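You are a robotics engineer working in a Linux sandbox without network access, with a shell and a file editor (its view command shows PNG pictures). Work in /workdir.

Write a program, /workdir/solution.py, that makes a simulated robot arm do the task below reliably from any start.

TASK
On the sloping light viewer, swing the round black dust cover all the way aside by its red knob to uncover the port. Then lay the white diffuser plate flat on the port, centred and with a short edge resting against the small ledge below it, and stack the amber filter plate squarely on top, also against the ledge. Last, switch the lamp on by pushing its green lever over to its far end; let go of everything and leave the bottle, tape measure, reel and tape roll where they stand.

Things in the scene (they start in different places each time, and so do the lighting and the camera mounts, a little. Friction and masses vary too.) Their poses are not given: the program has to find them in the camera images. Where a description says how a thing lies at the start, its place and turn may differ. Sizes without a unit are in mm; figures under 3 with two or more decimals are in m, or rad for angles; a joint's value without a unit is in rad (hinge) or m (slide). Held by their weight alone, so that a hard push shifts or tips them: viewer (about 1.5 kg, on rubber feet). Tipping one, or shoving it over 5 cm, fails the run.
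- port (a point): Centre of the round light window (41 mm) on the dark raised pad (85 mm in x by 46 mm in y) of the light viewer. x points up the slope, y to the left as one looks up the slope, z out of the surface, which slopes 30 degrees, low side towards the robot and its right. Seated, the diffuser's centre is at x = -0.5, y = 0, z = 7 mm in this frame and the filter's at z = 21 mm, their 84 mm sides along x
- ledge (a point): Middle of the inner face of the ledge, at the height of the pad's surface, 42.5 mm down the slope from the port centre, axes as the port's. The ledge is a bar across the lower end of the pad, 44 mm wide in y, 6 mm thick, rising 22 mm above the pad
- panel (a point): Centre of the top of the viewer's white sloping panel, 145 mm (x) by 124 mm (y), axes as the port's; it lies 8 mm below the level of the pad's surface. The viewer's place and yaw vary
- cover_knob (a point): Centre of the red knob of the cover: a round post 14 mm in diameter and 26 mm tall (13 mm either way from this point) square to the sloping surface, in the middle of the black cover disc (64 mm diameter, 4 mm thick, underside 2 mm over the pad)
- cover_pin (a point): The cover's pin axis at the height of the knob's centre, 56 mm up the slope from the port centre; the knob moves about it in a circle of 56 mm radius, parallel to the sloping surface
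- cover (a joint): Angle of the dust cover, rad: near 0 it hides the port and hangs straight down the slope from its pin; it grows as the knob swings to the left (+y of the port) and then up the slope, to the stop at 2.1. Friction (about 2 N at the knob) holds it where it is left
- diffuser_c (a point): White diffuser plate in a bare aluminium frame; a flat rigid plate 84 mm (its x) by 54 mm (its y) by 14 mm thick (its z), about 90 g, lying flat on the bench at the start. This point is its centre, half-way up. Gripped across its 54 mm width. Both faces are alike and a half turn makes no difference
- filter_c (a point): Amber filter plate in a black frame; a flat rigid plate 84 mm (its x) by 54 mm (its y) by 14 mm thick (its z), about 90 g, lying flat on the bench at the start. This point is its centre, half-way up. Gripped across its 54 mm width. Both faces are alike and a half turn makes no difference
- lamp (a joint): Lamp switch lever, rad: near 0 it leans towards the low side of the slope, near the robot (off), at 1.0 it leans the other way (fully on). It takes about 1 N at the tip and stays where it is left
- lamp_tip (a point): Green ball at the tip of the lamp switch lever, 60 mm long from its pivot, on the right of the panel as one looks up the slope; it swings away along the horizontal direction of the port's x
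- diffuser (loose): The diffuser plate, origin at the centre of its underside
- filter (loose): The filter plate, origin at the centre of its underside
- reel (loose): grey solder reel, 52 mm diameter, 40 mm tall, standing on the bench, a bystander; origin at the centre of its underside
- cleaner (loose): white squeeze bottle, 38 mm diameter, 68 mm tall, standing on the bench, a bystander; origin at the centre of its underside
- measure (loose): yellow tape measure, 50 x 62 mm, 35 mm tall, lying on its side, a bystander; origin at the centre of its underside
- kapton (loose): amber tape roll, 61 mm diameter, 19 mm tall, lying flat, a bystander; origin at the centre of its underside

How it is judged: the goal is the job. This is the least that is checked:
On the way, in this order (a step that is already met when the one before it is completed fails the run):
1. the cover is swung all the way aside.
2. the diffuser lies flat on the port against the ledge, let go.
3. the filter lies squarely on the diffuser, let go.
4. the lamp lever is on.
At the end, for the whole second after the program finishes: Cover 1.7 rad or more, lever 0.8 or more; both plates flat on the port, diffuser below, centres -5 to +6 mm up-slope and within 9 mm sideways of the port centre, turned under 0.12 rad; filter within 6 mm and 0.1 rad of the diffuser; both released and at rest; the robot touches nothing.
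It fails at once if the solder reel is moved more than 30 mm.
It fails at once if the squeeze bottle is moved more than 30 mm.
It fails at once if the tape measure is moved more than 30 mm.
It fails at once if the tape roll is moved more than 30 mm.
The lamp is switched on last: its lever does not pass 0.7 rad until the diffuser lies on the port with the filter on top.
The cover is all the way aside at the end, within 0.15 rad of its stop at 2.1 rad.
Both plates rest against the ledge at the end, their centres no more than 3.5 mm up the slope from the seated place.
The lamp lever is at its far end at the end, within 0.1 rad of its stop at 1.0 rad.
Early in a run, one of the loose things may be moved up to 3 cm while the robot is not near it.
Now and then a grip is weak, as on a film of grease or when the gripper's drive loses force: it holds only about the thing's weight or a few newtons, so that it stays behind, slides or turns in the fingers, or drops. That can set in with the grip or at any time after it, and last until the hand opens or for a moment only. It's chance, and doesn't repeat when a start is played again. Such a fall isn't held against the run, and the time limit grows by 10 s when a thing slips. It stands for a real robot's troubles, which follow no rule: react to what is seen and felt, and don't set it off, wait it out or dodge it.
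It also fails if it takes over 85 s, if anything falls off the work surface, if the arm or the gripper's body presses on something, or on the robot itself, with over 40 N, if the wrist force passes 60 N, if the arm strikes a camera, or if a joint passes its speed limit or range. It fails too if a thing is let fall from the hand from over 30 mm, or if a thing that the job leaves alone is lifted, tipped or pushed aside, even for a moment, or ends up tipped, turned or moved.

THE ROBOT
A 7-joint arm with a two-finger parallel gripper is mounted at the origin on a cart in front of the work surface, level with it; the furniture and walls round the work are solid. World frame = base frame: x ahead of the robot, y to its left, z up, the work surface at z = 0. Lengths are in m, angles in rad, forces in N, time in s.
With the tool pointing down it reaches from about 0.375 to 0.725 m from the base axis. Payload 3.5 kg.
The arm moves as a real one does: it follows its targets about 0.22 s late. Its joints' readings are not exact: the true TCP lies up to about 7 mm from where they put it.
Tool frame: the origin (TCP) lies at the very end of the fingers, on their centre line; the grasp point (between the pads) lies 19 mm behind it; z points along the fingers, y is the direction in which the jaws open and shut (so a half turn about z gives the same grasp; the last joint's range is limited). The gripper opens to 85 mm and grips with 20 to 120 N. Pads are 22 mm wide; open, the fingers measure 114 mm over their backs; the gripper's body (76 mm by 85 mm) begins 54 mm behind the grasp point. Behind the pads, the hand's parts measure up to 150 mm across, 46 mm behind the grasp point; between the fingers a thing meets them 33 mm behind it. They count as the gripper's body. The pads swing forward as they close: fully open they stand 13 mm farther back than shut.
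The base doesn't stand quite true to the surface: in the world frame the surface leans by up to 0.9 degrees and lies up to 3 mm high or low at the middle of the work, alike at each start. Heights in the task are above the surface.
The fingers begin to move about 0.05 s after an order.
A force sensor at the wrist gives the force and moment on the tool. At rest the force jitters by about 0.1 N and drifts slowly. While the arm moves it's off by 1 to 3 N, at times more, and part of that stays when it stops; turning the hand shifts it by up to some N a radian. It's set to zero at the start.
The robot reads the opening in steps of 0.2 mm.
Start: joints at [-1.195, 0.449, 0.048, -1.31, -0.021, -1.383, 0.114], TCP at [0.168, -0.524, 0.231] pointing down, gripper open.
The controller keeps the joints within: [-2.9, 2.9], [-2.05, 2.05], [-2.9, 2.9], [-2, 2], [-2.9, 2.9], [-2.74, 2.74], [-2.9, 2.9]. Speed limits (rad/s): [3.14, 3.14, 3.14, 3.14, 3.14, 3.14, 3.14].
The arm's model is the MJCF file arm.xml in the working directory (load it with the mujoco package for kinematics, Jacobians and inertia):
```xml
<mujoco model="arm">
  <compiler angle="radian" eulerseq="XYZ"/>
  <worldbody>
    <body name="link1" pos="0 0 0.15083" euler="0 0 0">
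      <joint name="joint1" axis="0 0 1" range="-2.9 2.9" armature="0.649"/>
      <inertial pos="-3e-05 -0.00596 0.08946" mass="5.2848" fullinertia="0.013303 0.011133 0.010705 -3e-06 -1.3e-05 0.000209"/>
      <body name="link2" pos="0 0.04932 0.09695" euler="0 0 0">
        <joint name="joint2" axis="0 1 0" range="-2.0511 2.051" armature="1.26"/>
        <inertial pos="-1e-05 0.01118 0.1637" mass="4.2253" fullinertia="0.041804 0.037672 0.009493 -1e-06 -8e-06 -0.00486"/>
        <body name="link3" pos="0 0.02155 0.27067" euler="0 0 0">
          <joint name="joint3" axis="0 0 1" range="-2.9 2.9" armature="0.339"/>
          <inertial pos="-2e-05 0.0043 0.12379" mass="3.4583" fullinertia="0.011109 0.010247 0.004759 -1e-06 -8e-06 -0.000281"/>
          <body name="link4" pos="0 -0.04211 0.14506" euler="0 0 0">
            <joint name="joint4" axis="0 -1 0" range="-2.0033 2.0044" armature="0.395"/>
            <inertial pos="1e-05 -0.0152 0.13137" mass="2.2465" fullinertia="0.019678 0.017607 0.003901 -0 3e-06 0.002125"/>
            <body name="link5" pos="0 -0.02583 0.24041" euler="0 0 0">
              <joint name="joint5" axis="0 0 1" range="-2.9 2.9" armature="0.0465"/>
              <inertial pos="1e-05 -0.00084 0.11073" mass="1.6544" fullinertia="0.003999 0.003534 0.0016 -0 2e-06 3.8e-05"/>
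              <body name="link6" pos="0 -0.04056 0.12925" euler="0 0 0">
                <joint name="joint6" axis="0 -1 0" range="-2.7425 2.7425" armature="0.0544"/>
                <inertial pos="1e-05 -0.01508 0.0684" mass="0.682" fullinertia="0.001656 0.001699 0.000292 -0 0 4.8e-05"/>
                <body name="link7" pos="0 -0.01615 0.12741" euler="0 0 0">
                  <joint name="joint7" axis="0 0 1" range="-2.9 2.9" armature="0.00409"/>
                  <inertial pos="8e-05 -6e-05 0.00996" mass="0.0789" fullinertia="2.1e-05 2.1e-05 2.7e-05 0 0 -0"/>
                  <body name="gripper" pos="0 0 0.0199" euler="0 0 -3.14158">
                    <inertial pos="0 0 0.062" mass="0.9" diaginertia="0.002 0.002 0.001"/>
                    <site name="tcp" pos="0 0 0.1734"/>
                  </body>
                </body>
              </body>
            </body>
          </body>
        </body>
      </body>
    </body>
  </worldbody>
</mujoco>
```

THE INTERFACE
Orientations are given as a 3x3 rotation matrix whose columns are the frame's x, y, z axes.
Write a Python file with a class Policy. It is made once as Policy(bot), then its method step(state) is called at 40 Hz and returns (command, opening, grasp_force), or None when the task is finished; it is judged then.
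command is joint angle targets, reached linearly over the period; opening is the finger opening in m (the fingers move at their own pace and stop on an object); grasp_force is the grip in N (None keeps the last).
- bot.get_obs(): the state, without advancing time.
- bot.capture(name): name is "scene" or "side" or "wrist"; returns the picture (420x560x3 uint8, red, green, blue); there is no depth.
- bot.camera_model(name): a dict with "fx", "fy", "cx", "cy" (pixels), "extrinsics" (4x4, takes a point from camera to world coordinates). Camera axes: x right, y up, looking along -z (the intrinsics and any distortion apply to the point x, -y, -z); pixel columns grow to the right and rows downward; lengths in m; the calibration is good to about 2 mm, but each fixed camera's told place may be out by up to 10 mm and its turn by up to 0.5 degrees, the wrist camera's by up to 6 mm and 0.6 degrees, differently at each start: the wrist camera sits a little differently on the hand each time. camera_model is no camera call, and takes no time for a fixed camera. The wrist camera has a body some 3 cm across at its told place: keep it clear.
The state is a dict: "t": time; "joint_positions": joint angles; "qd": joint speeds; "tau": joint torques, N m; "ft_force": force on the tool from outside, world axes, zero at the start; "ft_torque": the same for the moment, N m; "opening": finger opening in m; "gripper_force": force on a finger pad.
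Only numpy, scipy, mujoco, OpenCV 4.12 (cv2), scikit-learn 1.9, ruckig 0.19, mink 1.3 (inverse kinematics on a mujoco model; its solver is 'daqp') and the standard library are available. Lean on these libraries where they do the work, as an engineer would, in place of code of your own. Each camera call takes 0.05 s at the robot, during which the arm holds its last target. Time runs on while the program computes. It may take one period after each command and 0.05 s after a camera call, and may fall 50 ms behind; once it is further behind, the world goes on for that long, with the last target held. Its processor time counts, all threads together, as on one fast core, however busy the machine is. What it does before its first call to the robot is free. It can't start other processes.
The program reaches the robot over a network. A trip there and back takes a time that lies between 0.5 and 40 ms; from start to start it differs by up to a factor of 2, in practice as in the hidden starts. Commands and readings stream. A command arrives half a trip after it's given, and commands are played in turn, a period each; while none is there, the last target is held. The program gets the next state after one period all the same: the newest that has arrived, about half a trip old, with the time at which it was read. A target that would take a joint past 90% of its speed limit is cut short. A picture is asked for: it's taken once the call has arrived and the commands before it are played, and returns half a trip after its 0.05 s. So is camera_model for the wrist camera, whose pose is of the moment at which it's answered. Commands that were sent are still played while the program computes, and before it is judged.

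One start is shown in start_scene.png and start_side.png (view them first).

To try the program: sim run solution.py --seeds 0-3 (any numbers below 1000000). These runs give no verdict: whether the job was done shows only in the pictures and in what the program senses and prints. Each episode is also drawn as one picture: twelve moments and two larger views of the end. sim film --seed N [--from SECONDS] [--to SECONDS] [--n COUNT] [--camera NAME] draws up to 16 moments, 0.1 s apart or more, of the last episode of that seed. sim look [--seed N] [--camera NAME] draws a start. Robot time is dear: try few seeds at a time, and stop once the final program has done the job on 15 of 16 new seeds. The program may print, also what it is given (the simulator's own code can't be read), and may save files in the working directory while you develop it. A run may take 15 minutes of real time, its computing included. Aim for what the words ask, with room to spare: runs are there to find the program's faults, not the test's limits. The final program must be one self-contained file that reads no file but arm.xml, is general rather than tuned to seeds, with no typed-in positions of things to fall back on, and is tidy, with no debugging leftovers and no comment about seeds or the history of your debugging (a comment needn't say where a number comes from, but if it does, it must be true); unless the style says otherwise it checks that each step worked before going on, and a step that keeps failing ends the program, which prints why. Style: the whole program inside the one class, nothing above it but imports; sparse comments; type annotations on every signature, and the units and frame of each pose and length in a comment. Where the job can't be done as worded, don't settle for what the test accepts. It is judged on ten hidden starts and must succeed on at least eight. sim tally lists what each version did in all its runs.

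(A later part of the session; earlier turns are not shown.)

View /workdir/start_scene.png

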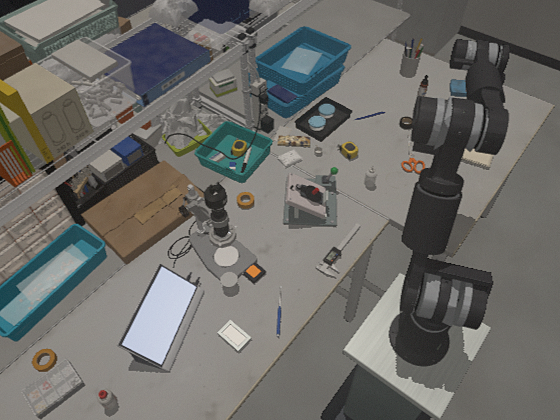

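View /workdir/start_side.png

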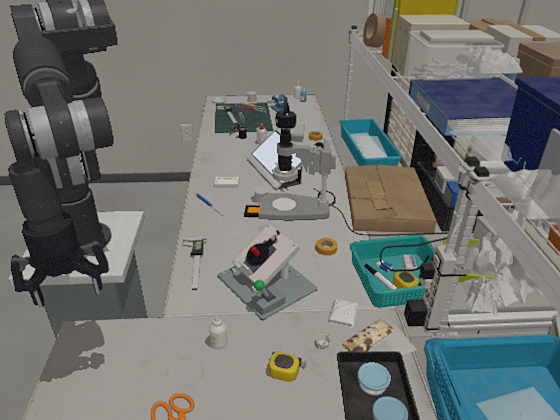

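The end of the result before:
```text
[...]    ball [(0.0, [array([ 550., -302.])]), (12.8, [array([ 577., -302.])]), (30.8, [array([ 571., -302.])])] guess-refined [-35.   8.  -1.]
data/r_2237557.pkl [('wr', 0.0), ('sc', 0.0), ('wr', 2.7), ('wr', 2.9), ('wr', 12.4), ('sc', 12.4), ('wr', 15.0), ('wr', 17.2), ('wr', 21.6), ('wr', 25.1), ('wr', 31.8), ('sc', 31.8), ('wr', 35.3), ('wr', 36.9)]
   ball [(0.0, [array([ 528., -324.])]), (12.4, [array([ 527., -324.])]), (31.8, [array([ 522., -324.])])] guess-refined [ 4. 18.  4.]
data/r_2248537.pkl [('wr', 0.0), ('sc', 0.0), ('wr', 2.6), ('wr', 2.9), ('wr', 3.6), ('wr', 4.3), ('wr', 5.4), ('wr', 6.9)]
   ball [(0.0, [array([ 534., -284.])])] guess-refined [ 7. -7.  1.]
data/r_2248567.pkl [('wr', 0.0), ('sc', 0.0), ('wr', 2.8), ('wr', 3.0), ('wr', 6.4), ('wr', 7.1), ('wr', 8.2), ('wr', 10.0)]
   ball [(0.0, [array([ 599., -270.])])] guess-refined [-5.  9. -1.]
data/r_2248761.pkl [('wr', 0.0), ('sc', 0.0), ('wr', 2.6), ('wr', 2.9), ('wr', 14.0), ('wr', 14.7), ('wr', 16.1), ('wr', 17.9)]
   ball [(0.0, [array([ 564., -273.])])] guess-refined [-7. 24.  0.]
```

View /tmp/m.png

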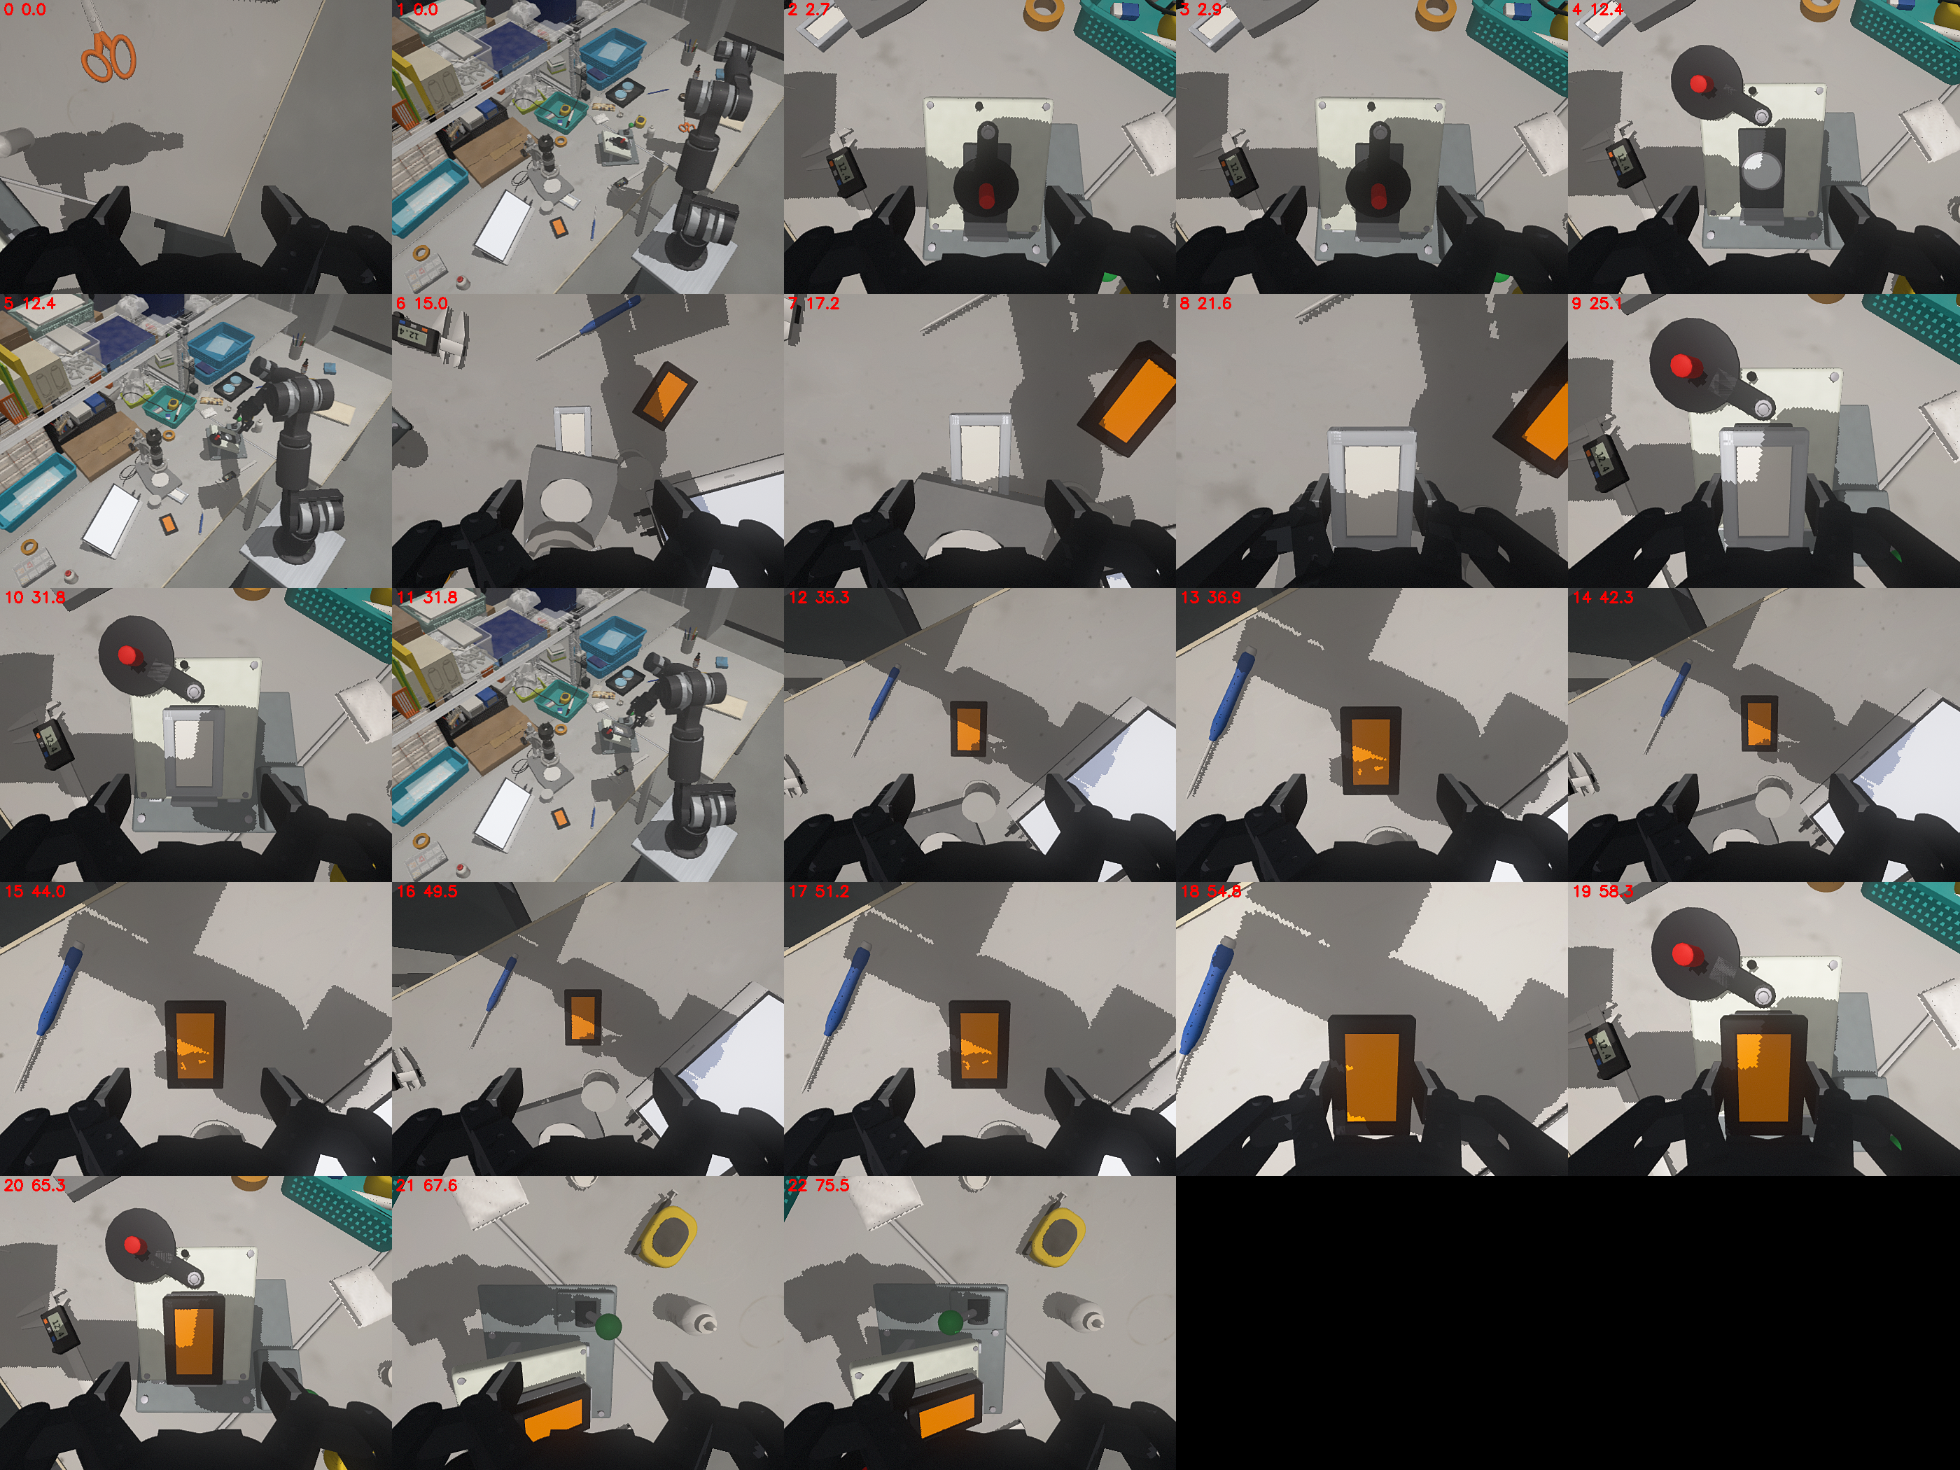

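```bash
cd /workdir && cp solution.py dev/v6.py && cat > /tmp/e.py <<'E'
import sys;sys.path[:0]=['/workdir/dev']
from ed import Ed
e=Ed()
e.rep('''        self.port = np.eye(4)  # world, m; set once the viewer is seen
''','''        self.port = np.eye(4)  # world, m; set once the viewer is seen
        self.cover = 0.1  # angle as last seen, rad; at the start the cover hangs a little ajar
''')
e.rep('''            port, support = self._refine_port(shot)
            if calibrated and support > 0.6:
                self.port = port
                return
''','''            if calibrated and self._locate(shot):
                return
''')
e.rep('''self._shift(0.010, 0.012 * attempt * (-1) ** attempt, 0.065)''','''self._shift(0.010, (0.0, 0.012, -0.012)[attempt % 3], 0.065)''')
e.between('''            shot = yield from self._look()
            angle = self._cover_angle(shot)
''','''            self.opening = self.JAWS_WIDE
            yield from self._travel(self._port_view(attempt))
        raise self.Failure("the cover''','''            if self._locate((yield from self._look())):
                if self.cover > self.COVER_STOP - 0.07:
                    self._say(f"cover aside at {self.cover:.2f} rad")
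                    return
                if attempt < self.TRIES:
                    yield from self._swing(self._knob, "red", self.cover, self.COVER_STOP,
                                           self.COVER_ARM, self.KNOB_RADIUS, 0.0)
''')
e.rep('''self._swing(self._ball, angle, self.LEVER_STOP, self.LEVER_ARM, self.BALL_RADIUS, 1.0)''','''self._swing(self._ball, "green", angle, self.LEVER_STOP,
                                       self.LEVER_ARM, self.BALL_RADIUS, 1.0)''')
e.rep('''    def _swing(self, handle: Callable[[float], np.ndarray], start: float, stop: float, arm: float,
''','''    def _swing(self, handle: Callable[[float], np.ndarray], colour: str, start: float, stop: float, arm: float,
''')
e.rep('''        yield from self._settle()
        if not (yield from self._probe(hand(start, 0.0), 0.04, 8.0)):
''','''        if not (yield from self._in_place(colour, handle(start))):
            return
        blocked = yield from self._probe(hand(start, 0.0), 0.04, 8.0)
        if not blocked and (yield from self._in_place(colour, handle(start))):
''')
e.rep('''        yield from self._move(self._here() @ self._shift(0, 0, -0.035), 0.15)

''','''        yield from self._move(self._here() @ self._shift(0, 0, -0.035), 0.15)

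    def _in_place(self, colour: str, handle: np.ndarray) -> Steps:
        """Whether the red or green handle is still seen at this pose (world, m)."""
        offsets = self._blobs((yield from self._look()), colour, handle)
        if any(np.linalg.norm(offset) < 0.008 for offset in offsets):
            return True
        self._say(f"the {colour} handle is not where it was")
        return False

''')
e.rep('''            yield from self._move(goal, 0.35, list(via), self._solve(goal))
''','''            yield from self._move(goal, 0.35, list(via), self._solve(goal))
        for _ in range(self.TRIES):
            if (yield from self._in_place("red", self._knob(self.cover))):
                return
            for _ in range(2):  # the second look is from the right place
                self._locate((yield from self._look()))
                yield from self._travel(self._over_seat(seat, held, 0.005, height))
        raise self.Failure("the viewer is not seen under the plate")
''')
e.rep('''        goal = self._over_seat(seat, held, 0.005, 0.029 + self.PLATE[2] - seat[2, 3])  # tool pose, world, m
''','''        height = 0.029 + self.PLATE[2] - seat[2, 3]  # above the seat, m
        goal = self._over_seat(seat, held, 0.005, height)  # tool pose, world, m
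''')
e.between('''    def _refine_port(''','''    def _fit_port(''','''    def _locate(self, shot: Shot) -> bool:
        """Updates the port's pose and the cover's angle from a close picture; True if both are made out."""
        angle = self._cover_angle(shot)
        port, support = (self.port, 0.0) if angle is None else self._fit_port(shot, self.port, angle)
        if support < 0.85:  # the viewer may stand elsewhere: start from where the knob is seen
            sightings = [(offset, cover) for cover in (self.cover, self.COVER_STOP)
                         for offset in self._blobs(shot, "red", self._shift(*self._knob(cover)[:3, 3]))]
            if not sightings:
                return False
            offset, cover = min(sightings, key=lambda sighting: np.linalg.norm(sighting[0]))  # world, m; rad
            knob = self._knob(cover)[:3, 3]
            starts = [self._shift(*offset, 0) @ self._shift(*knob) @ self._turn(z=yaw) @ self._shift(*-knob) @ self.port
                      for yaw in (0.0, -0.07, 0.07, -0.14, 0.14)]
            rough, _ = max((self._fit_port(shot, start, cover) for start in starts), key=lambda fit: fit[1])
            port, support = max((port, support), self._fit_port(shot, rough, cover), key=lambda fit: fit[1])
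            if angle is None:
                self.port = starts[0]
        if support < 0.6:
            return False
        self.port = port
        angle = self._cover_angle(shot)
        if angle is not None:
            self.cover = angle
        return angle is not None

''')
e.rep('''        edges = np.vstack([pad, panel[panel[:, 0] > -0.05]])
''','''        edges = panel[panel[:, 0] > 0.0] if self.holding else np.vstack([pad, panel[panel[:, 0] > -0.05]])
''')
e.rep('''        return self._fit(shot, guess, edges[~hidden], [0.005, 0.005, 0.004, 0.001, 0.001, 0.03], 12)
''','''        # The viewer turns about the vertical, so the fit is made in the port frame turned level.
        slope = self._turn(y=-self.SLOPE)
        doubt = [0.005, 0.005, 0.0005 if self.holding else 0.004, 0.001, 0.001, 0.03]
        level, support = self._fit(shot, guess @ slope.T, self._reframe(slope, edges[~hidden]), doubt, 12)
        return level @ slope, support
''')
e.rep('''from what the cover (rad) leaves of the pad and panel."""
''','''from what the cover (rad) leaves of the pad and panel.

        A held plate hides the pad and the lower part of the panel.
        """
''')
e.rep('''        to_camera = np.linalg.inv(self.mount)
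        edges[:, :3] = self._apply(to_camera, edges[:, :3])
        edges[:, 3:6] = edges[:, 3:6] @ to_camera[:3, :3].T
''','''        edges = self._reframe(np.linalg.inv(self.mount), edges)
''')
e.rep('''    def _outline(self, size''','''    def _reframe(self, pose: np.ndarray, edges: np.ndarray) -> np.ndarray:
        """Edges (m) taken from the pose's own frame to its parent frame."""
        return np.c_[self._apply(pose, edges[:, :3]), edges[:, 3:6] @ pose[:3, :3].T, edges[:, 6]]

    def _outline(self, size''')
e.save()
E
python /tmp/e.py && sed -i 's/s.port=np.eye(4)$/s.port=np.eye(4);s.holding=False;s.cover=.1/' dev/off.py && cat > dev/loc.py <<'E'
import sys;sys.path[:0]=['/workdir/dev']
from off import *
P=Off();rng=np.random.default_rng(0)
def trial(sh,ref,cover,hold,n=12):
    bad=0;errs=[];t0=time.process_time()
    for k in range(n):
        a=rng.uniform(0,6.28);r=rng.uniform(.005,.04);c=ref[:3,3]
        P.port=P._shift(r*np.cos(a),r*np.sin(a),0)@P._shift(*c)@P._turn(z=rng.uniform(-.15,.15))@P._shift(*-c)@ref;P.cover=cover;P.holding=hold
        ok=P._locate(sh)
        if hold: ok=P._locate(sh)
        if not ok:bad+=1;continue
        errs.append(xyz(np.linalg.inv(ref)@P.port)[:4])
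    return f"fail {bad} maxerr {np.abs(errs).max(0) if errs else None} {(time.process_time()-t0)/n*1e3:.0f}ms"
for f in sorted(glob.glob('data/r_*.pkl')):
    d=pickle.load(open(f,'rb'));S=d['shots'];print(f)
    for i in (2,3,4):
        sh=P.Shot(*S[i]['shot']);P.port=S[i]['port'];P.cover=.1;P.holding=False
        ok=P._locate(sh);ref=P.port.copy();cv=P.cover;print('  ',i,ok,xyz(ref),round(cv,3),trial(sh,ref,.1,False) if i!=3 else '')
    if len(S)>9 and cv>2:
        for i,s in enumerate(S):
            if s['name']=='wrist' and abs(s['opening']-.054)<.003 and np.linalg.norm(s['shot'][4][:3,3]-ref[:3,3])<.06:
                sh=P.Shot(*s['shot']);P.port=ref;print('   hold',i,[(b*1e3).round(1) for b in P._blobs(sh,'red',P._knob(cv))],trial(sh,ref,cv,True,8))
            if s['name']=='wrist' and i>=len(S)-2:
                sh=P.Shot(*s['shot']);P.port=ref;print('   ball',i,[(b*1e3).round(1) for b in P._blobs(sh,'green',P._ball(0))])
E
python dev/loc.py
```

```text
data/r_2212025.pkl
   2 True [ 496.028 -149.744   78.241    0.513   -0.524    0.   ] 0.129 fail 0 maxerr [0.004 0.063 0.021 0.001] 354ms
   3 True [ 496.078 -149.723   78.178    0.513   -0.524   -0.   ] 0.129 
   4 True [ 496.284 -150.001   77.994    0.511   -0.524   -0.001] 2.086 fail 0 maxerr [0.016 0.033 0.043 0.001] 332ms
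   hold 9 [array([-1. ,  0.1])] fail 0 maxerr [0.497 0.059 0.101 0.002] 290ms
   hold 15 [array([-1. , -0.1])] fail 0 maxerr [0.509 0.09  0.029 0.001] 322ms
   ball 20 [array([ 1.2, 57.9])]
   ball 21 [array([ 1.2, 58. ])]
data/r_2214784.pkl
   2 True [ 485.097 -168.021   77.49     0.712   -0.524   -0.   ] 0.147 fail 0 maxerr [0.044 0.019 0.056 0.   ] 369ms
   3 True [ 485.118 -168.208   77.59     0.711   -0.524    0.005] 0.151 
   4 True [ 484.929 -168.205   77.671    0.709   -0.524    0.005] 2.086 fail 0 maxerr [0.035 0.018 0.116 0.001] 418ms
   hold 9 [array([-1.1,  0.1])] fail 0 maxerr [0.276 0.48  0.478 0.005] 266ms
   hold 15 [array([-1.1,  0.1])] fail 0 maxerr [0.389 0.413 0.438 0.004] 278ms
   ball 17 [array([-0.2,  3.3])]
   ball 18 [array([ 0.4, 58.4])]
data/r_2214863.pkl
   2 True [ 554.31  -166.141   78.618    0.538   -0.524   -0.   ] 0.031 fail 0 maxerr [0.011 0.01  0.076 0.   ] 365ms
   3 True [ 554.05  -165.932   78.782    0.539   -0.523   -0.019] 0.02 
   4 True [ 554.566 -165.869   78.567    0.54    -0.523   -0.02 ] 2.089 fail 0 maxerr [0.038 0.018 0.062 0.001] 367ms
   hold 9 [array([-1. , -0.2])] fail 0 maxerr [0.281 0.492 0.262 0.006] 296ms
   hold 15 [array([-0.9, -0.2])] fail 0 maxerr [0.193 0.287 0.139 0.003] 323ms
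   ball 18 [array([-0.5, 11.6])]
   ball 19 [array([ 0.9, 57. ])]
data/r_2215166.pkl
   2 True [ 561.094 -119.92    78.974    0.842   -0.524   -0.   ] 0.201 fail 0 maxerr [0.036 0.087 0.062 0.001] 312ms
   3 True [ 561.229 -120.078   78.935    0.839   -0.523    0.013] 0.211 
   4 True [ 560.671 -120.372   79.853    0.839   -0.524    0.013] 2.081 fail 0 maxerr [0.049 0.019 0.177 0.001] 293ms
   hold 9 [array([-0.7, -0.2])] fail 0 maxerr [0.085 0.733 1.166 0.006] 360ms
   hold 11 [array([-1.1,  0. ])] fail 0 maxerr [0.182 0.359 1.35  0.005] 407ms
   hold 14 [array([-1.1, -0.1])] fail 0 maxerr [0.036 0.435 1.491 0.006] 392ms
   hold 17 [array([-1.1, -0.1])] fail 0 maxerr [0.063 0.419 1.45  0.006] 406ms
   hold 20 [array([-1. , -0.2])] fail 0 maxerr [0.193 0.436 1.38  0.004] 372ms
   hold 21 [array([-0.8, -0.3])] fail 0 maxerr [0.206 0.416 1.109 0.007] 325ms
   ball 21 []
   ball 22 []
data/r_2220054.pkl
   2 True [ 545.405 -169.4     78.827    0.54    -0.524    0.   ] 0.049 fail 0 maxerr [0.013 0.045 0.104 0.001] 204ms
   3 True [ 545.181 -169.503   79.145    0.539   -0.524   -0.   ] 0.048 
   4 True [ 545.399 -169.581   79.064    0.537   -0.524    0.001] 2.091 fail 0 maxerr [0.034 0.014 0.036 0.001] 178ms
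   hold 9 [array([-1. , -0.1])] fail 0 maxerr [0.289 0.28  0.049 0.002] 142ms
   hold 15 [array([-1., -0.])] fail 0 maxerr [0.351 0.19  0.359 0.001] 150ms
   ball 17 [array([-0.6,  4.1])]
   ball 18 [array([ 0.2, 57.6])]
data/r_2220078.pkl
   2 True [528.42  -82.637  78.391   0.591  -0.524  -0.   ] 0.114 fail 0 maxerr [0.127 0.281 0.667 0.005] 272ms
   3 True [528.154 -82.578  78.923   0.597  -0.524  -0.004] 0.111 
   4 True [529.506 -82.112  79.18    0.582  -0.524  -0.005] 2.09 fail 0 maxerr [0.021 0.013 0.117 0.002] 345ms
   hold 9 [array([-1.1, -0. ])] fail 0 maxerr [0.213 0.324 0.268 0.001] 344ms
   hold 15 [array([-1.1, -0. ])] fail 0 maxerr [0.442 0.334 0.281 0.002] 387ms
   ball 17 [array([-0.9,  4.1])]
   ball 18 [array([-0.5, 57.9])]
data/r_2220133.pkl
   2 True [ 550.284 -126.995   79.698    0.606   -0.524   -0.   ] 0.175 fail 0 maxerr [0.215 0.202 0.204 0.006] 309ms
   3 True [ 550.426 -127.251   79.723    0.604   -0.524    0.015] 0.186 
   4 True [ 553.073 -126.236   79.521    0.584   -0.523    0.013] 2.081 fail 0 maxerr [0.044 0.011 0.045 0.   ] 446ms
   hold 9 [array([-1. ,  0.1])] fail 0 maxerr [0.127 0.426 0.363 0.004] 455ms
   hold 15 [array([-0.9,  0.1])] fail 0 maxerr [0.14  0.426 0.264 0.005] 360ms
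   ball 17 [array([-1.2,  4.7])]
   ball 18 [array([-0.5, 58.1])]
data/r_2220293.pkl
   2 True [541.259 -96.284  79.203   0.606  -0.524  -0.   ] 0.01 fail 0 maxerr [0.016 0.063 0.056 0.002] 364ms
   3 True [541.307 -96.409  79.346   0.606  -0.524   0.005] 0.015 
   4 True [541.197 -96.586  79.475   0.605  -0.524   0.005] 2.081 fail 0 maxerr [0.054 0.067 0.491 0.003] 429ms
   hold 9 [array([-1.6,  0.1])] fail 0 maxerr [0.505 0.107 0.861 0.004] 346ms
   hold 18 [array([-1.3,  0. ])] fail 0 maxerr [0.383 0.267 0.604 0.004] 281ms
   ball 20 [array([-1. ,  5.4])]
   ball 21 [array([-0.1, 57.9])]
data/r_2223735.pkl
   2 True [509.745 -87.42   78.385   0.788  -0.524   0.   ] 0.1 fail 0 maxerr [0.023 0.012 0.033 0.002] 291ms
   3 True [509.715 -87.521  78.516   0.786  -0.524   0.004] 0.101 
   4 True [509.453 -87.667  78.997   0.786  -0.524   0.004] 2.087 fail 0 maxerr [0.03  0.026 0.09  0.002] 295ms
   hold 12 [array([-1.7, -0. ])] fail 0 maxerr [0.453 0.359 0.724 0.004] 254ms
   hold 22 [array([-1.2, -0.2])] fail 0 maxerr [0.132 0.13  0.489 0.004] 296ms
   ball 24 [array([-1.2,  4.3])]
   ball 25 [array([-0.3, 57.7])]
data/r_2231873.pkl
   2 True [ 526.251 -134.546   79.404    0.785   -0.524   -0.   ] 0.026 fail 0 maxerr [0.207 0.414 1.269 0.006] 371ms
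   3 True [ 526.559 -134.401   78.48     0.782   -0.523   -0.016] 0.019 
   4 True [ 525.864 -134.523   79.136    0.784   -0.523   -0.016] 2.085 fail 0 maxerr [0.07  0.032 0.149 0.001] 348ms
   hold 9 [array([-0.9, -0.3])] fail 0 maxerr [0.027 0.066 0.319 0.   ] 338ms
   ball 18 []
   ball 19 [array([-18.7,   7.8])]
data/r_2234732.pkl
   2 True [ 526.273 -134.59    79.396    0.785   -0.524   -0.   ] 0.027 fail 0 maxerr [0.01  0.028 0.029 0.001] 406ms
   3 True [ 526.542 -134.375   78.435    0.782   -0.523   -0.016] 0.02 
   4 True [ 525.859 -134.551   79.14     0.784   -0.523   -0.017] 2.086 fail 0 maxerr [0.119 0.054 0.077 0.002] 370ms
   hold 9 [array([-0.9, -0.3])] fail 0 maxerr [0.048 0.1   0.319 0.001] 256ms
   hold 18 [array([-0.8, -0.3])] fail 0 maxerr [0.063 0.111 0.365 0.001] 279ms
   ball 20 [array([1.4, 2.8])]
   ball 21 [array([ 1.7, 57.3])]
data/r_2236876.pkl
   2 True [ 554.243 -190.091   77.838    0.825   -0.524    0.   ] 0.103 fail 0 maxerr [0.025 0.096 0.473 0.004] 328ms
   3 True [ 554.301 -190.569   78.493    0.825   -0.523    0.024] 0.12 
   4 True [ 554.155 -190.951   78.621    0.822   -0.523    0.023] 2.085 fail 0 maxerr [0.024 0.024 0.064 0.001] 403ms
   hold 9 [array([-1.1,  0.1])] fail 0 maxerr [0.295 0.617 0.223 0.004] 262ms
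   hold 15 [array([-1.1,  0.1])] fail 0 maxerr [0.462 0.58  0.244 0.004] 286ms
   ball 17 [array([-2.4,  7.5])]
   ball 18 [array([-0.5, 57.9])]
data/r_2237557.pkl
   2 True [ 500.185 -225.026   78.059    0.804   -0.524   -0.   ] 0.013 fail 0 maxerr [0.035 0.033 0.143 0.002] 349ms
   3 True [ 500.071 -224.935   78.131    0.805   -0.524   -0.009] 0.006 
   4 True [ 499.914 -225.169   77.526    0.802   -0.524    0.009] 2.08 fail 0 maxerr [1.125 0.078 1.347 0.004] 306ms
   hold 9 [array([-1.3, -0.1])] fail 0 maxerr [0.061 0.451 0.073 0.003] 351ms
   hold 19 [array([-1.3,  0. ])] fail 0 maxerr [0.236 0.461 0.113 0.005] 259ms
   ball 21 [array([-0.8,  7.4])]
   ball 22 [array([ 0.6, 58.1])]
data/r_2248537.pkl
   2 True [ 503.721 -150.561   77.875    0.794   -0.524   -0.   ] 0.187 fail 0 maxerr [0.104 0.319 0.816 0.004] 332ms
   3 True [ 496.079 -166.236   78.99     0.794   -0.524    0.002] 0.181 
   4 True [ 495.988 -166.22    79.276    0.797   -0.524    0.002] 0.182 fail 0 maxerr [0.139 0.22  1.202 0.006] 357ms
data/r_2248567.pkl
   2 True [ 594.558 -152.792   80.037    0.689   -0.524    0.   ] 0.189 fail 0 maxerr [0.028 0.11  0.14  0.002] 386ms
   3 True [ 594.466 -153.07    80.264    0.692   -0.523    0.003] 0.195 
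   4 True [ 581.609 -174.039   79.637    0.688   -0.523    0.002] 0.156 fail 0 maxerr [0.014 0.017 0.071 0.   ] 446ms
data/r_2248761.pkl
   2 True [ 547.83  -172.572   79.227    0.753   -0.524   -0.   ] 0.163 fail 0 maxerr [0.096 0.089 0.406 0.003] 393ms
   3 True [ 547.902 -172.871   79.524    0.749   -0.523    0.025] 0.177 
   4 True [ 573.383 -174.49    79.192    0.751   -0.524    0.025] 0.222 fail 0 maxerr [0.083 0.514 0.403 0.006] 300ms
```

```bash
cd /workdir && python - <<'E'
import sys;sys.path[:0]=['dev']
from ed import Ed
e=Ed('/workdir/dev/rec.py')
e.rep("    def _check_hold(","""    def _in_place(s,c,h):
        r=yield from super()._in_place(c,h)
        print(f"   place t={s.state['t']:.1f}",c,r,[(b*1e3).round(1) for b in s._blobs(s.shots[-1]['shot'],c,h)]);return r
    def _check_hold(""")
e.save()
E
cat > dev/late.py <<'E'
import sys;sys.path[:0]=['/workdir','/workdir/dev']
import rec
class Policy(rec.Policy):
    def _open_cover(s):
        yield from super()._open_cover()
        s.port=s._shift(.012,-.027,0)@s.port
E
sim run dev/rec.py --seeds 110,114; sim run dev/late.py --seeds 115
```

```text
seed 110: ran (15.53 s, 0.94 s of it while the program computed)
  peaks (forces smoothed over 0.04 s; joint_speed as a share of its limit): {'wrist_N': 14.04, 'joint_speed': 0.64}
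  printed:
       place t=4.0 red True [array([-2.1, -0. ])]
       probe t=4.0-5.2 v=0.04 hit=False went 27.0 of 27.0
       place t=5.2 red True [array([-2.2,  0.1])]
     14.2 s: giving up: the cover is not seen at its stop
       data/r_2252915.pkl mount [ 3.83 -1.49  5.08] port [ 594.53 -153.07   80.15] 0.69 supports [0.99, 0, 0.9, 0.89, 0, 0, 0.27, 0.24, 0.22, 0.28]
seed 114: ran (64.93 s, 2.52 s of it while the program computed)
  peaks (forces smoothed over 0.04 s; joint_speed as a share of its limit): {'wrist_N': 13.25, 'joint_speed': 0.69}
  printed:
      3.9 s: the red handle is not where it was
       place t=3.9 red False [array([ 19. , -14.8])]
       place t=6.2 red True [array([-1.7, -0. ])]
       probe t=6.2-7.3 v=0.04 hit=False went 27.0 of 27.0
       place t=7.4 red True [array([-1.8,  0.1])]
       probe t=10.9-11.8 v=0.004 hit=True went 2.0 of 5.0
     14.9 s: cover aside at 2.08 rad
       probe t=20.6-21.8 v=0.025 hit=False went 20.0 of 20.0
       hold t=22.9 (array([  0.54,  -0.02, -15.58]), 0.0) sup 0.92 F 44.6 0.0528
       place t=26.2 red True [array([-0.5, -0.3])]
       hold t=26.5 (array([  0.35,  -0.1 , -15.73]), 0.0) sup 0.97 F 44.6 0.0528
       probe t=27.8-29.1 v=0.006 hit=True went 3.9 of 7.0
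       probe t=30.2-31.2 v=0.006 hit=True went 3.4 of 7.0
       probe t=31.2-32.3 v=0.006 hit=False went 1.4 of 1.4
     33.8 s: diffuser seated at [-0.8  0.7 13.8] mm, turned 0.000 rad
       probe t=39.9-41.1 v=0.025 hit=False went 20.0 of 20.0
       hold t=42.3 (array([  0.28,  -0.08, -13.01]), 0.0) sup 0.99 F 43.5 0.0528
       place t=45.9 red True [array([-0.5, -0.4])]
       hold t=46.2 (array([ -0.08,  -0.08, -12.64]), 0.0) sup 0.99 F 43.5 0.0528
       probe t=47.1-48.4 v=0.006 hit=True went 4.2 of 7.0
       probe t=49.4-50.3 v=0.006 hit=True went 3.4 of 7.0
       probe t=50.3-51.5 v=0.006 hit=False went 1.7 of 1.7
     53.0 s: filter seated at [-1.1  1.2 28.1] mm, turned 0.001 rad
       place t=56.6 green True [array([0.1, 0.5])]
       probe t=56.6-58.1 v=0.04 hit=False went 38.2 of 38.2
       place t=58.1 green True [array([-0.3,  0.7])]
       probe t=60.1-61.3 v=0.004 hit=True went 2.6 of 4.6
     63.5 s: lamp on, lever at 0.99 rad
       data/r_2254155.pkl mount [ 2.25 -1.32 -1.29] port [ 572.9  -174.16   79.59] 0.75 supports [1.0, 0, 0.95, 0.97, 0, 0.99, 0, 0, 0.99, 0, 0.9, 0.89, 0.92, 0, 0.97, 0.95, 0, 1.0, 1.0, 0.99, 0, 0.99, 1.0, 0, 0, 0, 0]
seed 110 drawn, picture: /workdir/pics/film_39_110.png
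seed 114 drawn, picture: /workdir/pics/film_39_114.png
2 run
seed 115: ran (62.98 s, 1.89 s of it while the program computed)
  peaks (forces smoothed over 0.04 s; joint_speed as a share of its limit): {'wrist_N': 17.99, 'joint_speed': 0.67}
  printed:
       place t=3.9 red True [array([-1.8,  0.2])]
       probe t=3.9-5.1 v=0.04 hit=False went 27.0 of 27.0
       place t=5.1 red True [array([-1.8,  0.1])]
       probe t=8.5-9.5 v=0.004 hit=True went 2.0 of 5.0
     12.6 s: cover aside at 2.09 rad
       probe t=18.3-19.5 v=0.025 hit=False went 20.0 of 20.0
       hold t=20.7 (array([  0.18,  -0.01, -14.14]), 0.0) sup 0.95 F 44.3 0.0528
     24.3 s: the red handle is not where it was
       place t=24.3 red False [array([-27. ,  -5.2])]
       place t=26.2 red True [array([-1.,  0.])]
       hold t=26.3 (array([  0.11,  -0.06, -14.68]), 0.0) sup 0.97 F 44.3 0.0528
       probe t=27.2-28.6 v=0.006 hit=True went 4.0 of 7.0
       probe t=29.7-30.5 v=0.006 hit=True went 2.7 of 7.0
       probe t=30.5-31.8 v=0.006 hit=False went 2.0 of 2.0
     33.3 s: diffuser seated at [-0.7  0.8 13.7] mm, turned 0.005 rad
       probe t=38.8-40.0 v=0.025 hit=False went 20.0 of 20.0
       hold t=41.1 (array([ -0.07,  -0.03, -13.2 ]), -0.0) sup 0.99 F 42.4 0.0528
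       place t=44.3 red True [array([-0.6, -0.1])]
       hold t=44.4 (array([ -0.08,  -0.05, -13.57]), -0.0) sup 0.99 F 42.4 0.0528
       probe t=45.2-46.5 v=0.006 hit=True went 4.1 of 7.0
       probe t=47.5-48.3 v=0.006 hit=True went 2.7 of 7.0
       probe t=48.3-49.6 v=0.006 hit=False went 2.3 of 2.3
     51.1 s: filter seated at [-1.   1.4 28.2] mm, turned 0.004 rad
       place t=54.5 green True [array([1. , 0.9])]
       probe t=54.5-56.0 v=0.04 hit=False went 39.5 of 39.5
       place t=56.1 green True [array([0.7, 0.3])]
       probe t=58.2-59.4 v=0.004 hit=True went 2.9 of 4.6
     61.6 s: lamp on, lever at 1.00 rad
       data/r_2255930.pkl mount [-2.1  -1.12 -4.45] port [ 495.68 -166.08   78.64] 0.79 supports [0.99, 0, 0.95, 0.96, 0, 0, 0.98, 0, 0.99, 0.97, 0.95, 0, 0.88, 0.98, 0, 0.97, 0.92, 0, 1.0, 1.0, 0.99, 0, 0.99, 0.99, 0, 0, 0, 0]
seed 115 drawn, picture: /workdir/pics/film_40_115.png
1 run
```

```bash
cd /workdir && cat > /tmp/v.py <<'E'
import sys;sys.path[:0]=['/workdir/dev']
from off import *
P=Off();ims=[]
d=pickle.load(open('data/r_2252915.pkl','rb'))
for i,s in enumerate(d['shots']):
    if i<2:continue
    im=s['shot'][0][...,::-1].copy();cv2.putText(im,f"{i} {s['t']:.1f}",(5,20),0,.7,(0,0,255),2);ims.append(im);print(i,xyz(s['port']))
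sheet(ims,4)
port=d['shots'][4]['port']
for st,q,o in d['log']:
    if 4.9<st['t']<9.5 and round(st['t']*40)%3==0: print(round(st['t'],2),(P._apply(np.linalg.inv(port),P._fk(st['joint_positions'])[:3,3])*1e3).round(1),(st['ft_force']@port[:3,:3]).round(1))
E
python /tmp/v.py
```

View /tmp/m.png

```text
2 [ 590.016 -143.959   79.546    0.696   -0.524   -0.   ]
3 [ 594.481 -153.08    80.213    0.693   -0.524    0.   ]
4 [ 594.53  -153.07    80.154    0.693   -0.523    0.   ]
5 [ 594.53  -153.07    80.154    0.693   -0.523    0.   ]
6 [ 594.53  -153.07    80.154    0.693   -0.523    0.   ]
7 [ 594.53  -153.07    80.154    0.693   -0.523    0.   ]
8 [ 594.53  -153.07    80.154    0.693   -0.523    0.   ]
9 [ 594.53  -153.07    80.154    0.693   -0.523    0.   ]
4.94 [ 0.9 10.8 17.3] [ 0.8  0.6 -0.2]
5.02 [ 1.  10.8 15.8] [0.4 0.6 0.1]
5.09 [ 1.  10.8 15. ] [0.5 0.7 0.2]
5.17 [ 1.  10.8 14.6] [0.5 0.6 0.1]
5.32 [ 1.  10.7 14.2] [0.4 0.5 0.1]
5.39 [ 1.  10.8 14.1] [0.4 0.8 0.4]
5.47 [ 1.  11.1 13.9] [0.  0.6 0.2]
5.54 [ 0.6 12.3 13. ] [ 0.3  0.2 -0.3]
5.62 [ 0.5 14.1 12.4] [ 0.6  0.5 -0.3]
5.69 [ 1.2 15.6 12.5] [ 0.8  0.6 -0.3]
5.77 [ 1.8 16.7 12.8] [ 0.4  0.4 -0.2]
5.84 [ 2.4 17.5 13.1] [0.5 0.5 0.3]
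5.92 [ 2.8 17.7 13.3] [ 0.2  0.5 -0.8]
5.99 [ 3.  17.6 13.6] [-0.  -0.  -0.8]
6.07 [ 3.2 18.4 14.1] [ 0.7 -1.  -1.4]
6.14 [ 3.3 19.7 14.7] [ 0.4 -1.1 -1.4]
6.22 [ 4.3 22.2 14.7] [-0.7 -0.8 -0.8]
6.29 [ 5.7 25.1 14.7] [-0.4 -0.8 -0.9]
6.37 [ 7.4 28.  14.7] [-1.9 -1.3 -0.4]
6.44 [ 9.3 30.9 14.6] [-1.1  0.  -1. ]
6.52 [11.4 33.5 14.6] [-1.8 -0.7 -1.3]
6.59 [13.7 36.  14.6] [-2.4 -0.9 -1.3]
6.67 [16.4 39.  14.6] [-2.1 -0.4 -1. ]
6.74 [19.3 41.6 14.5] [-1.8  0.2  1. ]
6.82 [21.9 43.8 14.3] [-0.6 -1.2  1.5]
6.89 [25.  45.9 14.3] [-0.6 -0.7  2.3]
6.97 [28.2 47.8 14.3] [-0.6 -0.9  2.2]
7.04 [31.5 49.4 14.4] [-1.2 -0.5  0.8]
7.12 [35.3 51.  14.5] [-1.4 -1.2 -1.9]
7.19 [39.5 52.6 14.8] [-1.7  0.2 -2.4]
7.27 [43.6 53.8 15.3] [-1.8 -1.5 -1.7]
7.34 [47.4 54.5 15.5] [-1.3 -0.7 -2. ]
7.42 [51.1 54.8 15.5] [-1.9 -0.4 -2.5]
7.49 [54.9 54.9 15.5] [-1.8 -1.  -2.9]
7.57 [58.7 55.  15.8] [ 1.3 -0.3 16.6]
7.64 [62.8 53.7 17.3] [-1.   0.2 10.3]
7.72 [65.2 52.4 17.4] [-0.3 -1.2  7.9]
7.79 [65.  52.5 17.5] [2.4 0.5 6.4]
7.87 [62.2 53.4 17.5] [3.2 1.7 5.9]
7.94 [59.  54.  17.5] [2.5 1.8 5.3]
8.02 [56.5 54.2 17.5] [2.1 1.  3.2]
8.09 [55.3 54.2 17.8] [ 1.1 -0.6 -1.6]
8.17 [55.3 55.6 19.7] [ 1.6 -0.5 -1.2]
8.24 [55.1 56.2 24.8] [-0.2  0.5 -0.5]
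8.32 [54.4 56.2 32.1] [ 0.5  0.  -0.3]
8.39 [53.2 56.1 39.2] [0.1 0.7 0.1]
8.47 [52.5 55.5 44.6] [-0.3  1.1  0.1]
8.54 [52.  54.6 48.2] [0.2 0.5 0.3]
8.62 [51.7 54.  50.6] [ 0.2  0.1 -0.3]
8.69 [52.  53.8 52.8] [-0.2 -0.1  0.1]
8.77 [53.4 53.8 55.5] [ 0.1  0.1 -0.4]
8.84 [55.7 53.9 59.2] [ 0.   0.5 -0.4]
8.92 [59.1 53.9 64. ] [ 0.9 -0.3 -0.9]
8.99 [60.6 51.1 70.9] [-0.1  0.4 -0.6]
9.07 [60.8 46.3 78.3] [-0.6  0.4 -0.3]
9.14 [58.7 39.7 85. ] [1.2 0.4 0.8]
9.22 [54.9 31.9 90.9] [1.5 0.8 0. ]
9.29 [49.6 23.4 94.6] [0.5 0.  0.7]
9.37 [42.2 16.4 94.6] [0.6 0.7 1.4]
9.44 [34.7  9.  92.7] [ 2.3 -0.2  0.1]
```

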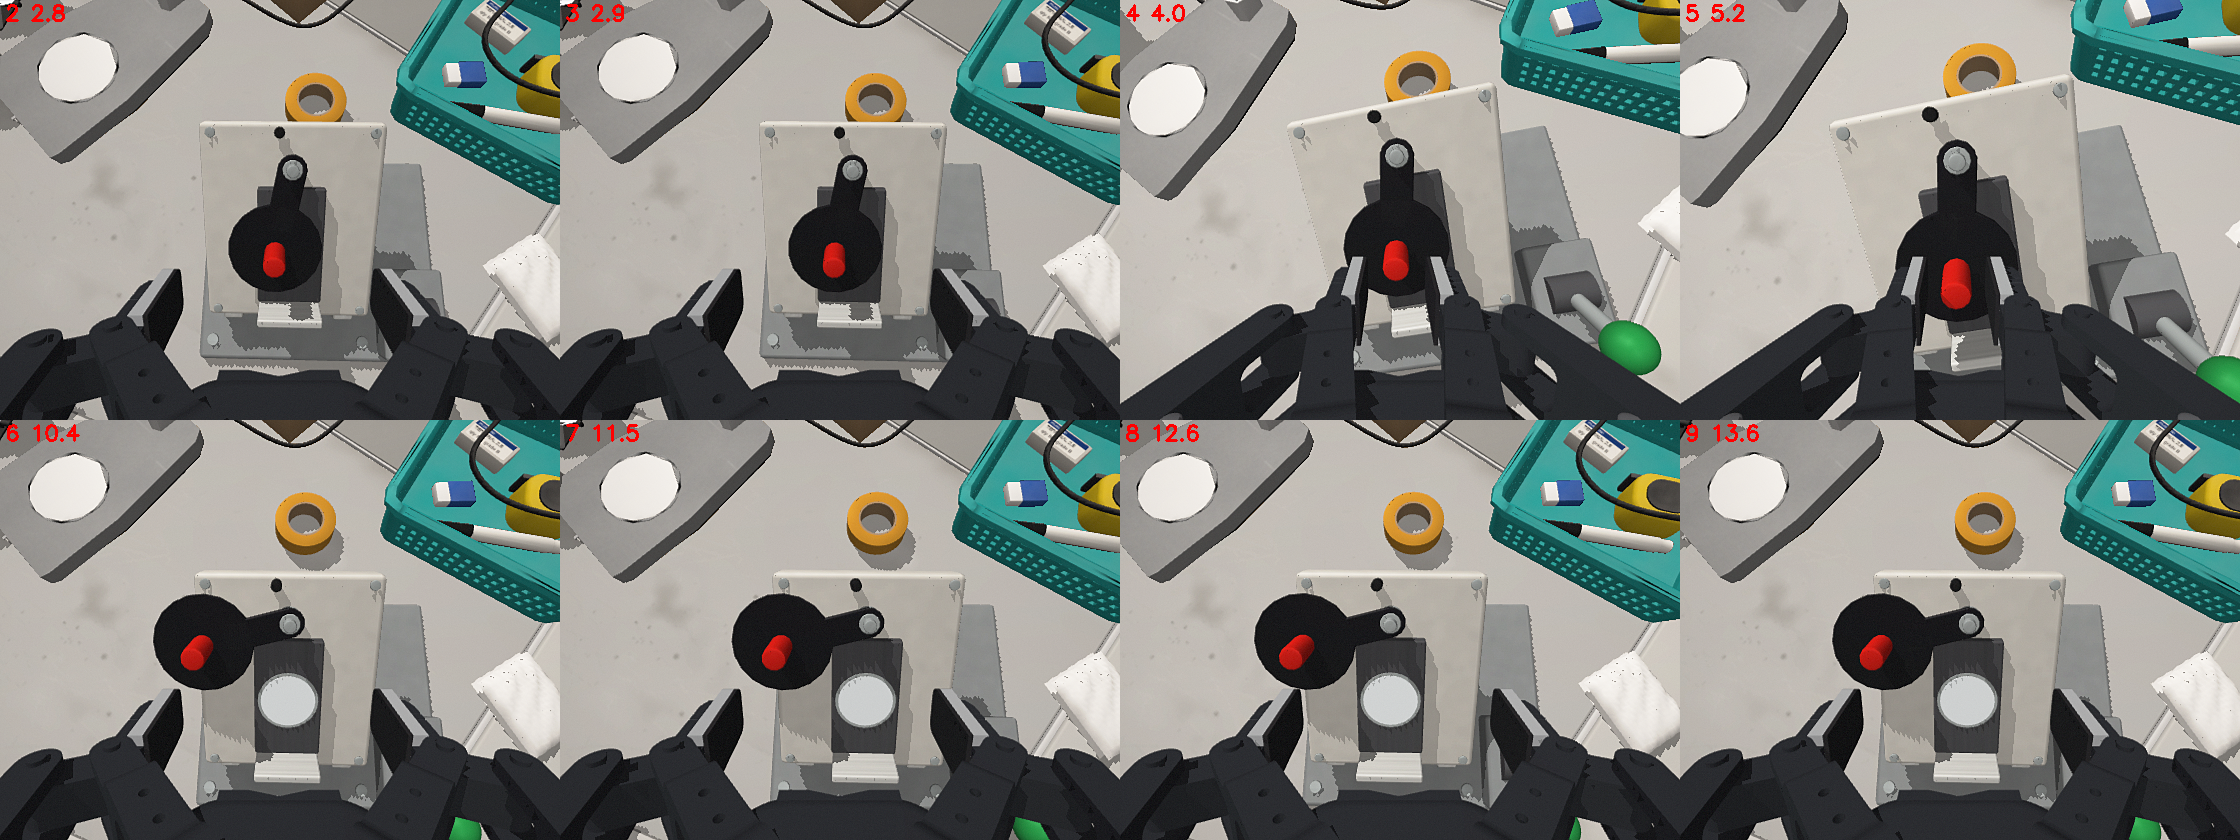

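```bash
cd /workdir && cat > /tmp/e.py <<'E'
import sys;sys.path[:0]=['/workdir/dev']
from ed import Ed
e=Ed()
e.between('''    def _locate(''','''    def _fit_port(''','''    def _locate(self, shot: Shot) -> bool:
        """Updates the port's pose and the cover's angle from a close picture; True if both are made out."""
        port, support = self.port, 0.0
        for guess, cover in self._port_guesses(shot):
            fit = self._fit_port(shot, guess, cover)
            if 0.4 < fit[1] < 0.85:
                fit = self._fit_port(shot, fit[0], cover)
            port, support = max((port, support), fit, key=lambda result: result[1])
            if support > 0.85:
                break
        cover = self._cover_angle(shot, port)
        if support < 0.6 or cover is None:
            return False
        self.port, _ = self._fit_port(shot, port, cover)
        self.cover = self._cover_angle(shot, self.port) or cover
        return True

    def _port_guesses(self, shot: Shot) -> Iterator[tuple[np.ndarray, float]]:
        """World poses (m) of the port, likeliest first, each with a cover angle (rad) that explains the knob.

        The viewer may have been moved since it was last seen, even in the middle of a swing.
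        """
        cover = self._cover_angle(shot, self.port)
        if cover is not None:
            yield self.port, cover
        turned = [(self.cover, yaw) for yaw in (0.0, -0.07, 0.07, -0.14, 0.14)]
        swung = [(cover, 0.0) for cover in np.linspace(self.COVER_STOP, 0.0, 13)]
        for cover, yaw in turned + swung:
            knob = self._shift(*self._knob(cover)[:3, 3])
            for offset in self._blobs(shot, "red", knob):  # world, m
                if np.linalg.norm(offset) < 0.07:
                    yield knob @ self._shift(*offset, 0) @ self._turn(z=yaw) @ np.linalg.inv(knob) @ self.port, cover

''')
e.rep('''    def _cover_angle(self, shot: Shot) -> float | None:
        """Angle (rad) of the cover; None if the knob is not seen on its circle."""
        for x, y in self._blobs(shot, "red", self.port @ self._shift''','''    def _cover_angle(self, shot: Shot, port: np.ndarray) -> float | None:
        """Angle (rad) of the cover for a port pose (world, m); None if the knob is not seen on its circle."""
        for x, y in self._blobs(shot, "red", port @ self._shift''')
e.save()
E
python /tmp/e.py; cat > dev/loc2.py <<'E'
exec(open('/workdir/dev/loc.py').read().split('for f in sorted')[0])
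d=pickle.load(open('data/r_2252915.pkl','rb'));S=d['shots']
for i in (6,7,8):
    sh=P.Shot(*S[i]['shot']);P.port=S[i]['port'];P.cover=.19;t=time.process_time();print(P._locate(sh),xyz(P.port),P.cover,time.process_time()-t)
ref=P.port.copy();bad=0;E=[]
for k in range(30):
    a=rng.uniform(0,6.28);P.port=P._shift(.03*np.cos(a),.03*np.sin(a),0)@ref;P.cover=rng.uniform(0,.2)
    if P._locate(sh):E.append(np.r_[xyz(np.linalg.inv(ref)@P.port)[:4],P.cover])
    else:bad+=1
print(bad,np.abs(E).max(0),np.abs(E).min(0))
E
export OMP_NUM_THREADS=1 OPENBLAS_NUM_THREADS=1; python dev/loc2.py; python dev/loc.py | grep -v ball | awk '{print}' | grep -E "fail|False" | sed -E 's/.*(fail.*)/\1/' | sort | awk '{print}' | column -c 200 | head -60
```

```text
True [ 581.663 -174.144   79.425    0.689   -0.523    0.   ] 1.2969835689038614 0.8832514459999999
True [ 581.687 -173.817   79.794    0.689   -0.523    0.   ] 1.2937053478231064 0.902639604
True [ 581.861 -173.923   79.71     0.689   -0.523    0.   ] 1.2973750807144224 0.9549007120000002
0 [0.013  0.003  0.011  0.     1.2976] [0.013  0.003  0.011  0.     1.2976]
bash: column: command not found
```

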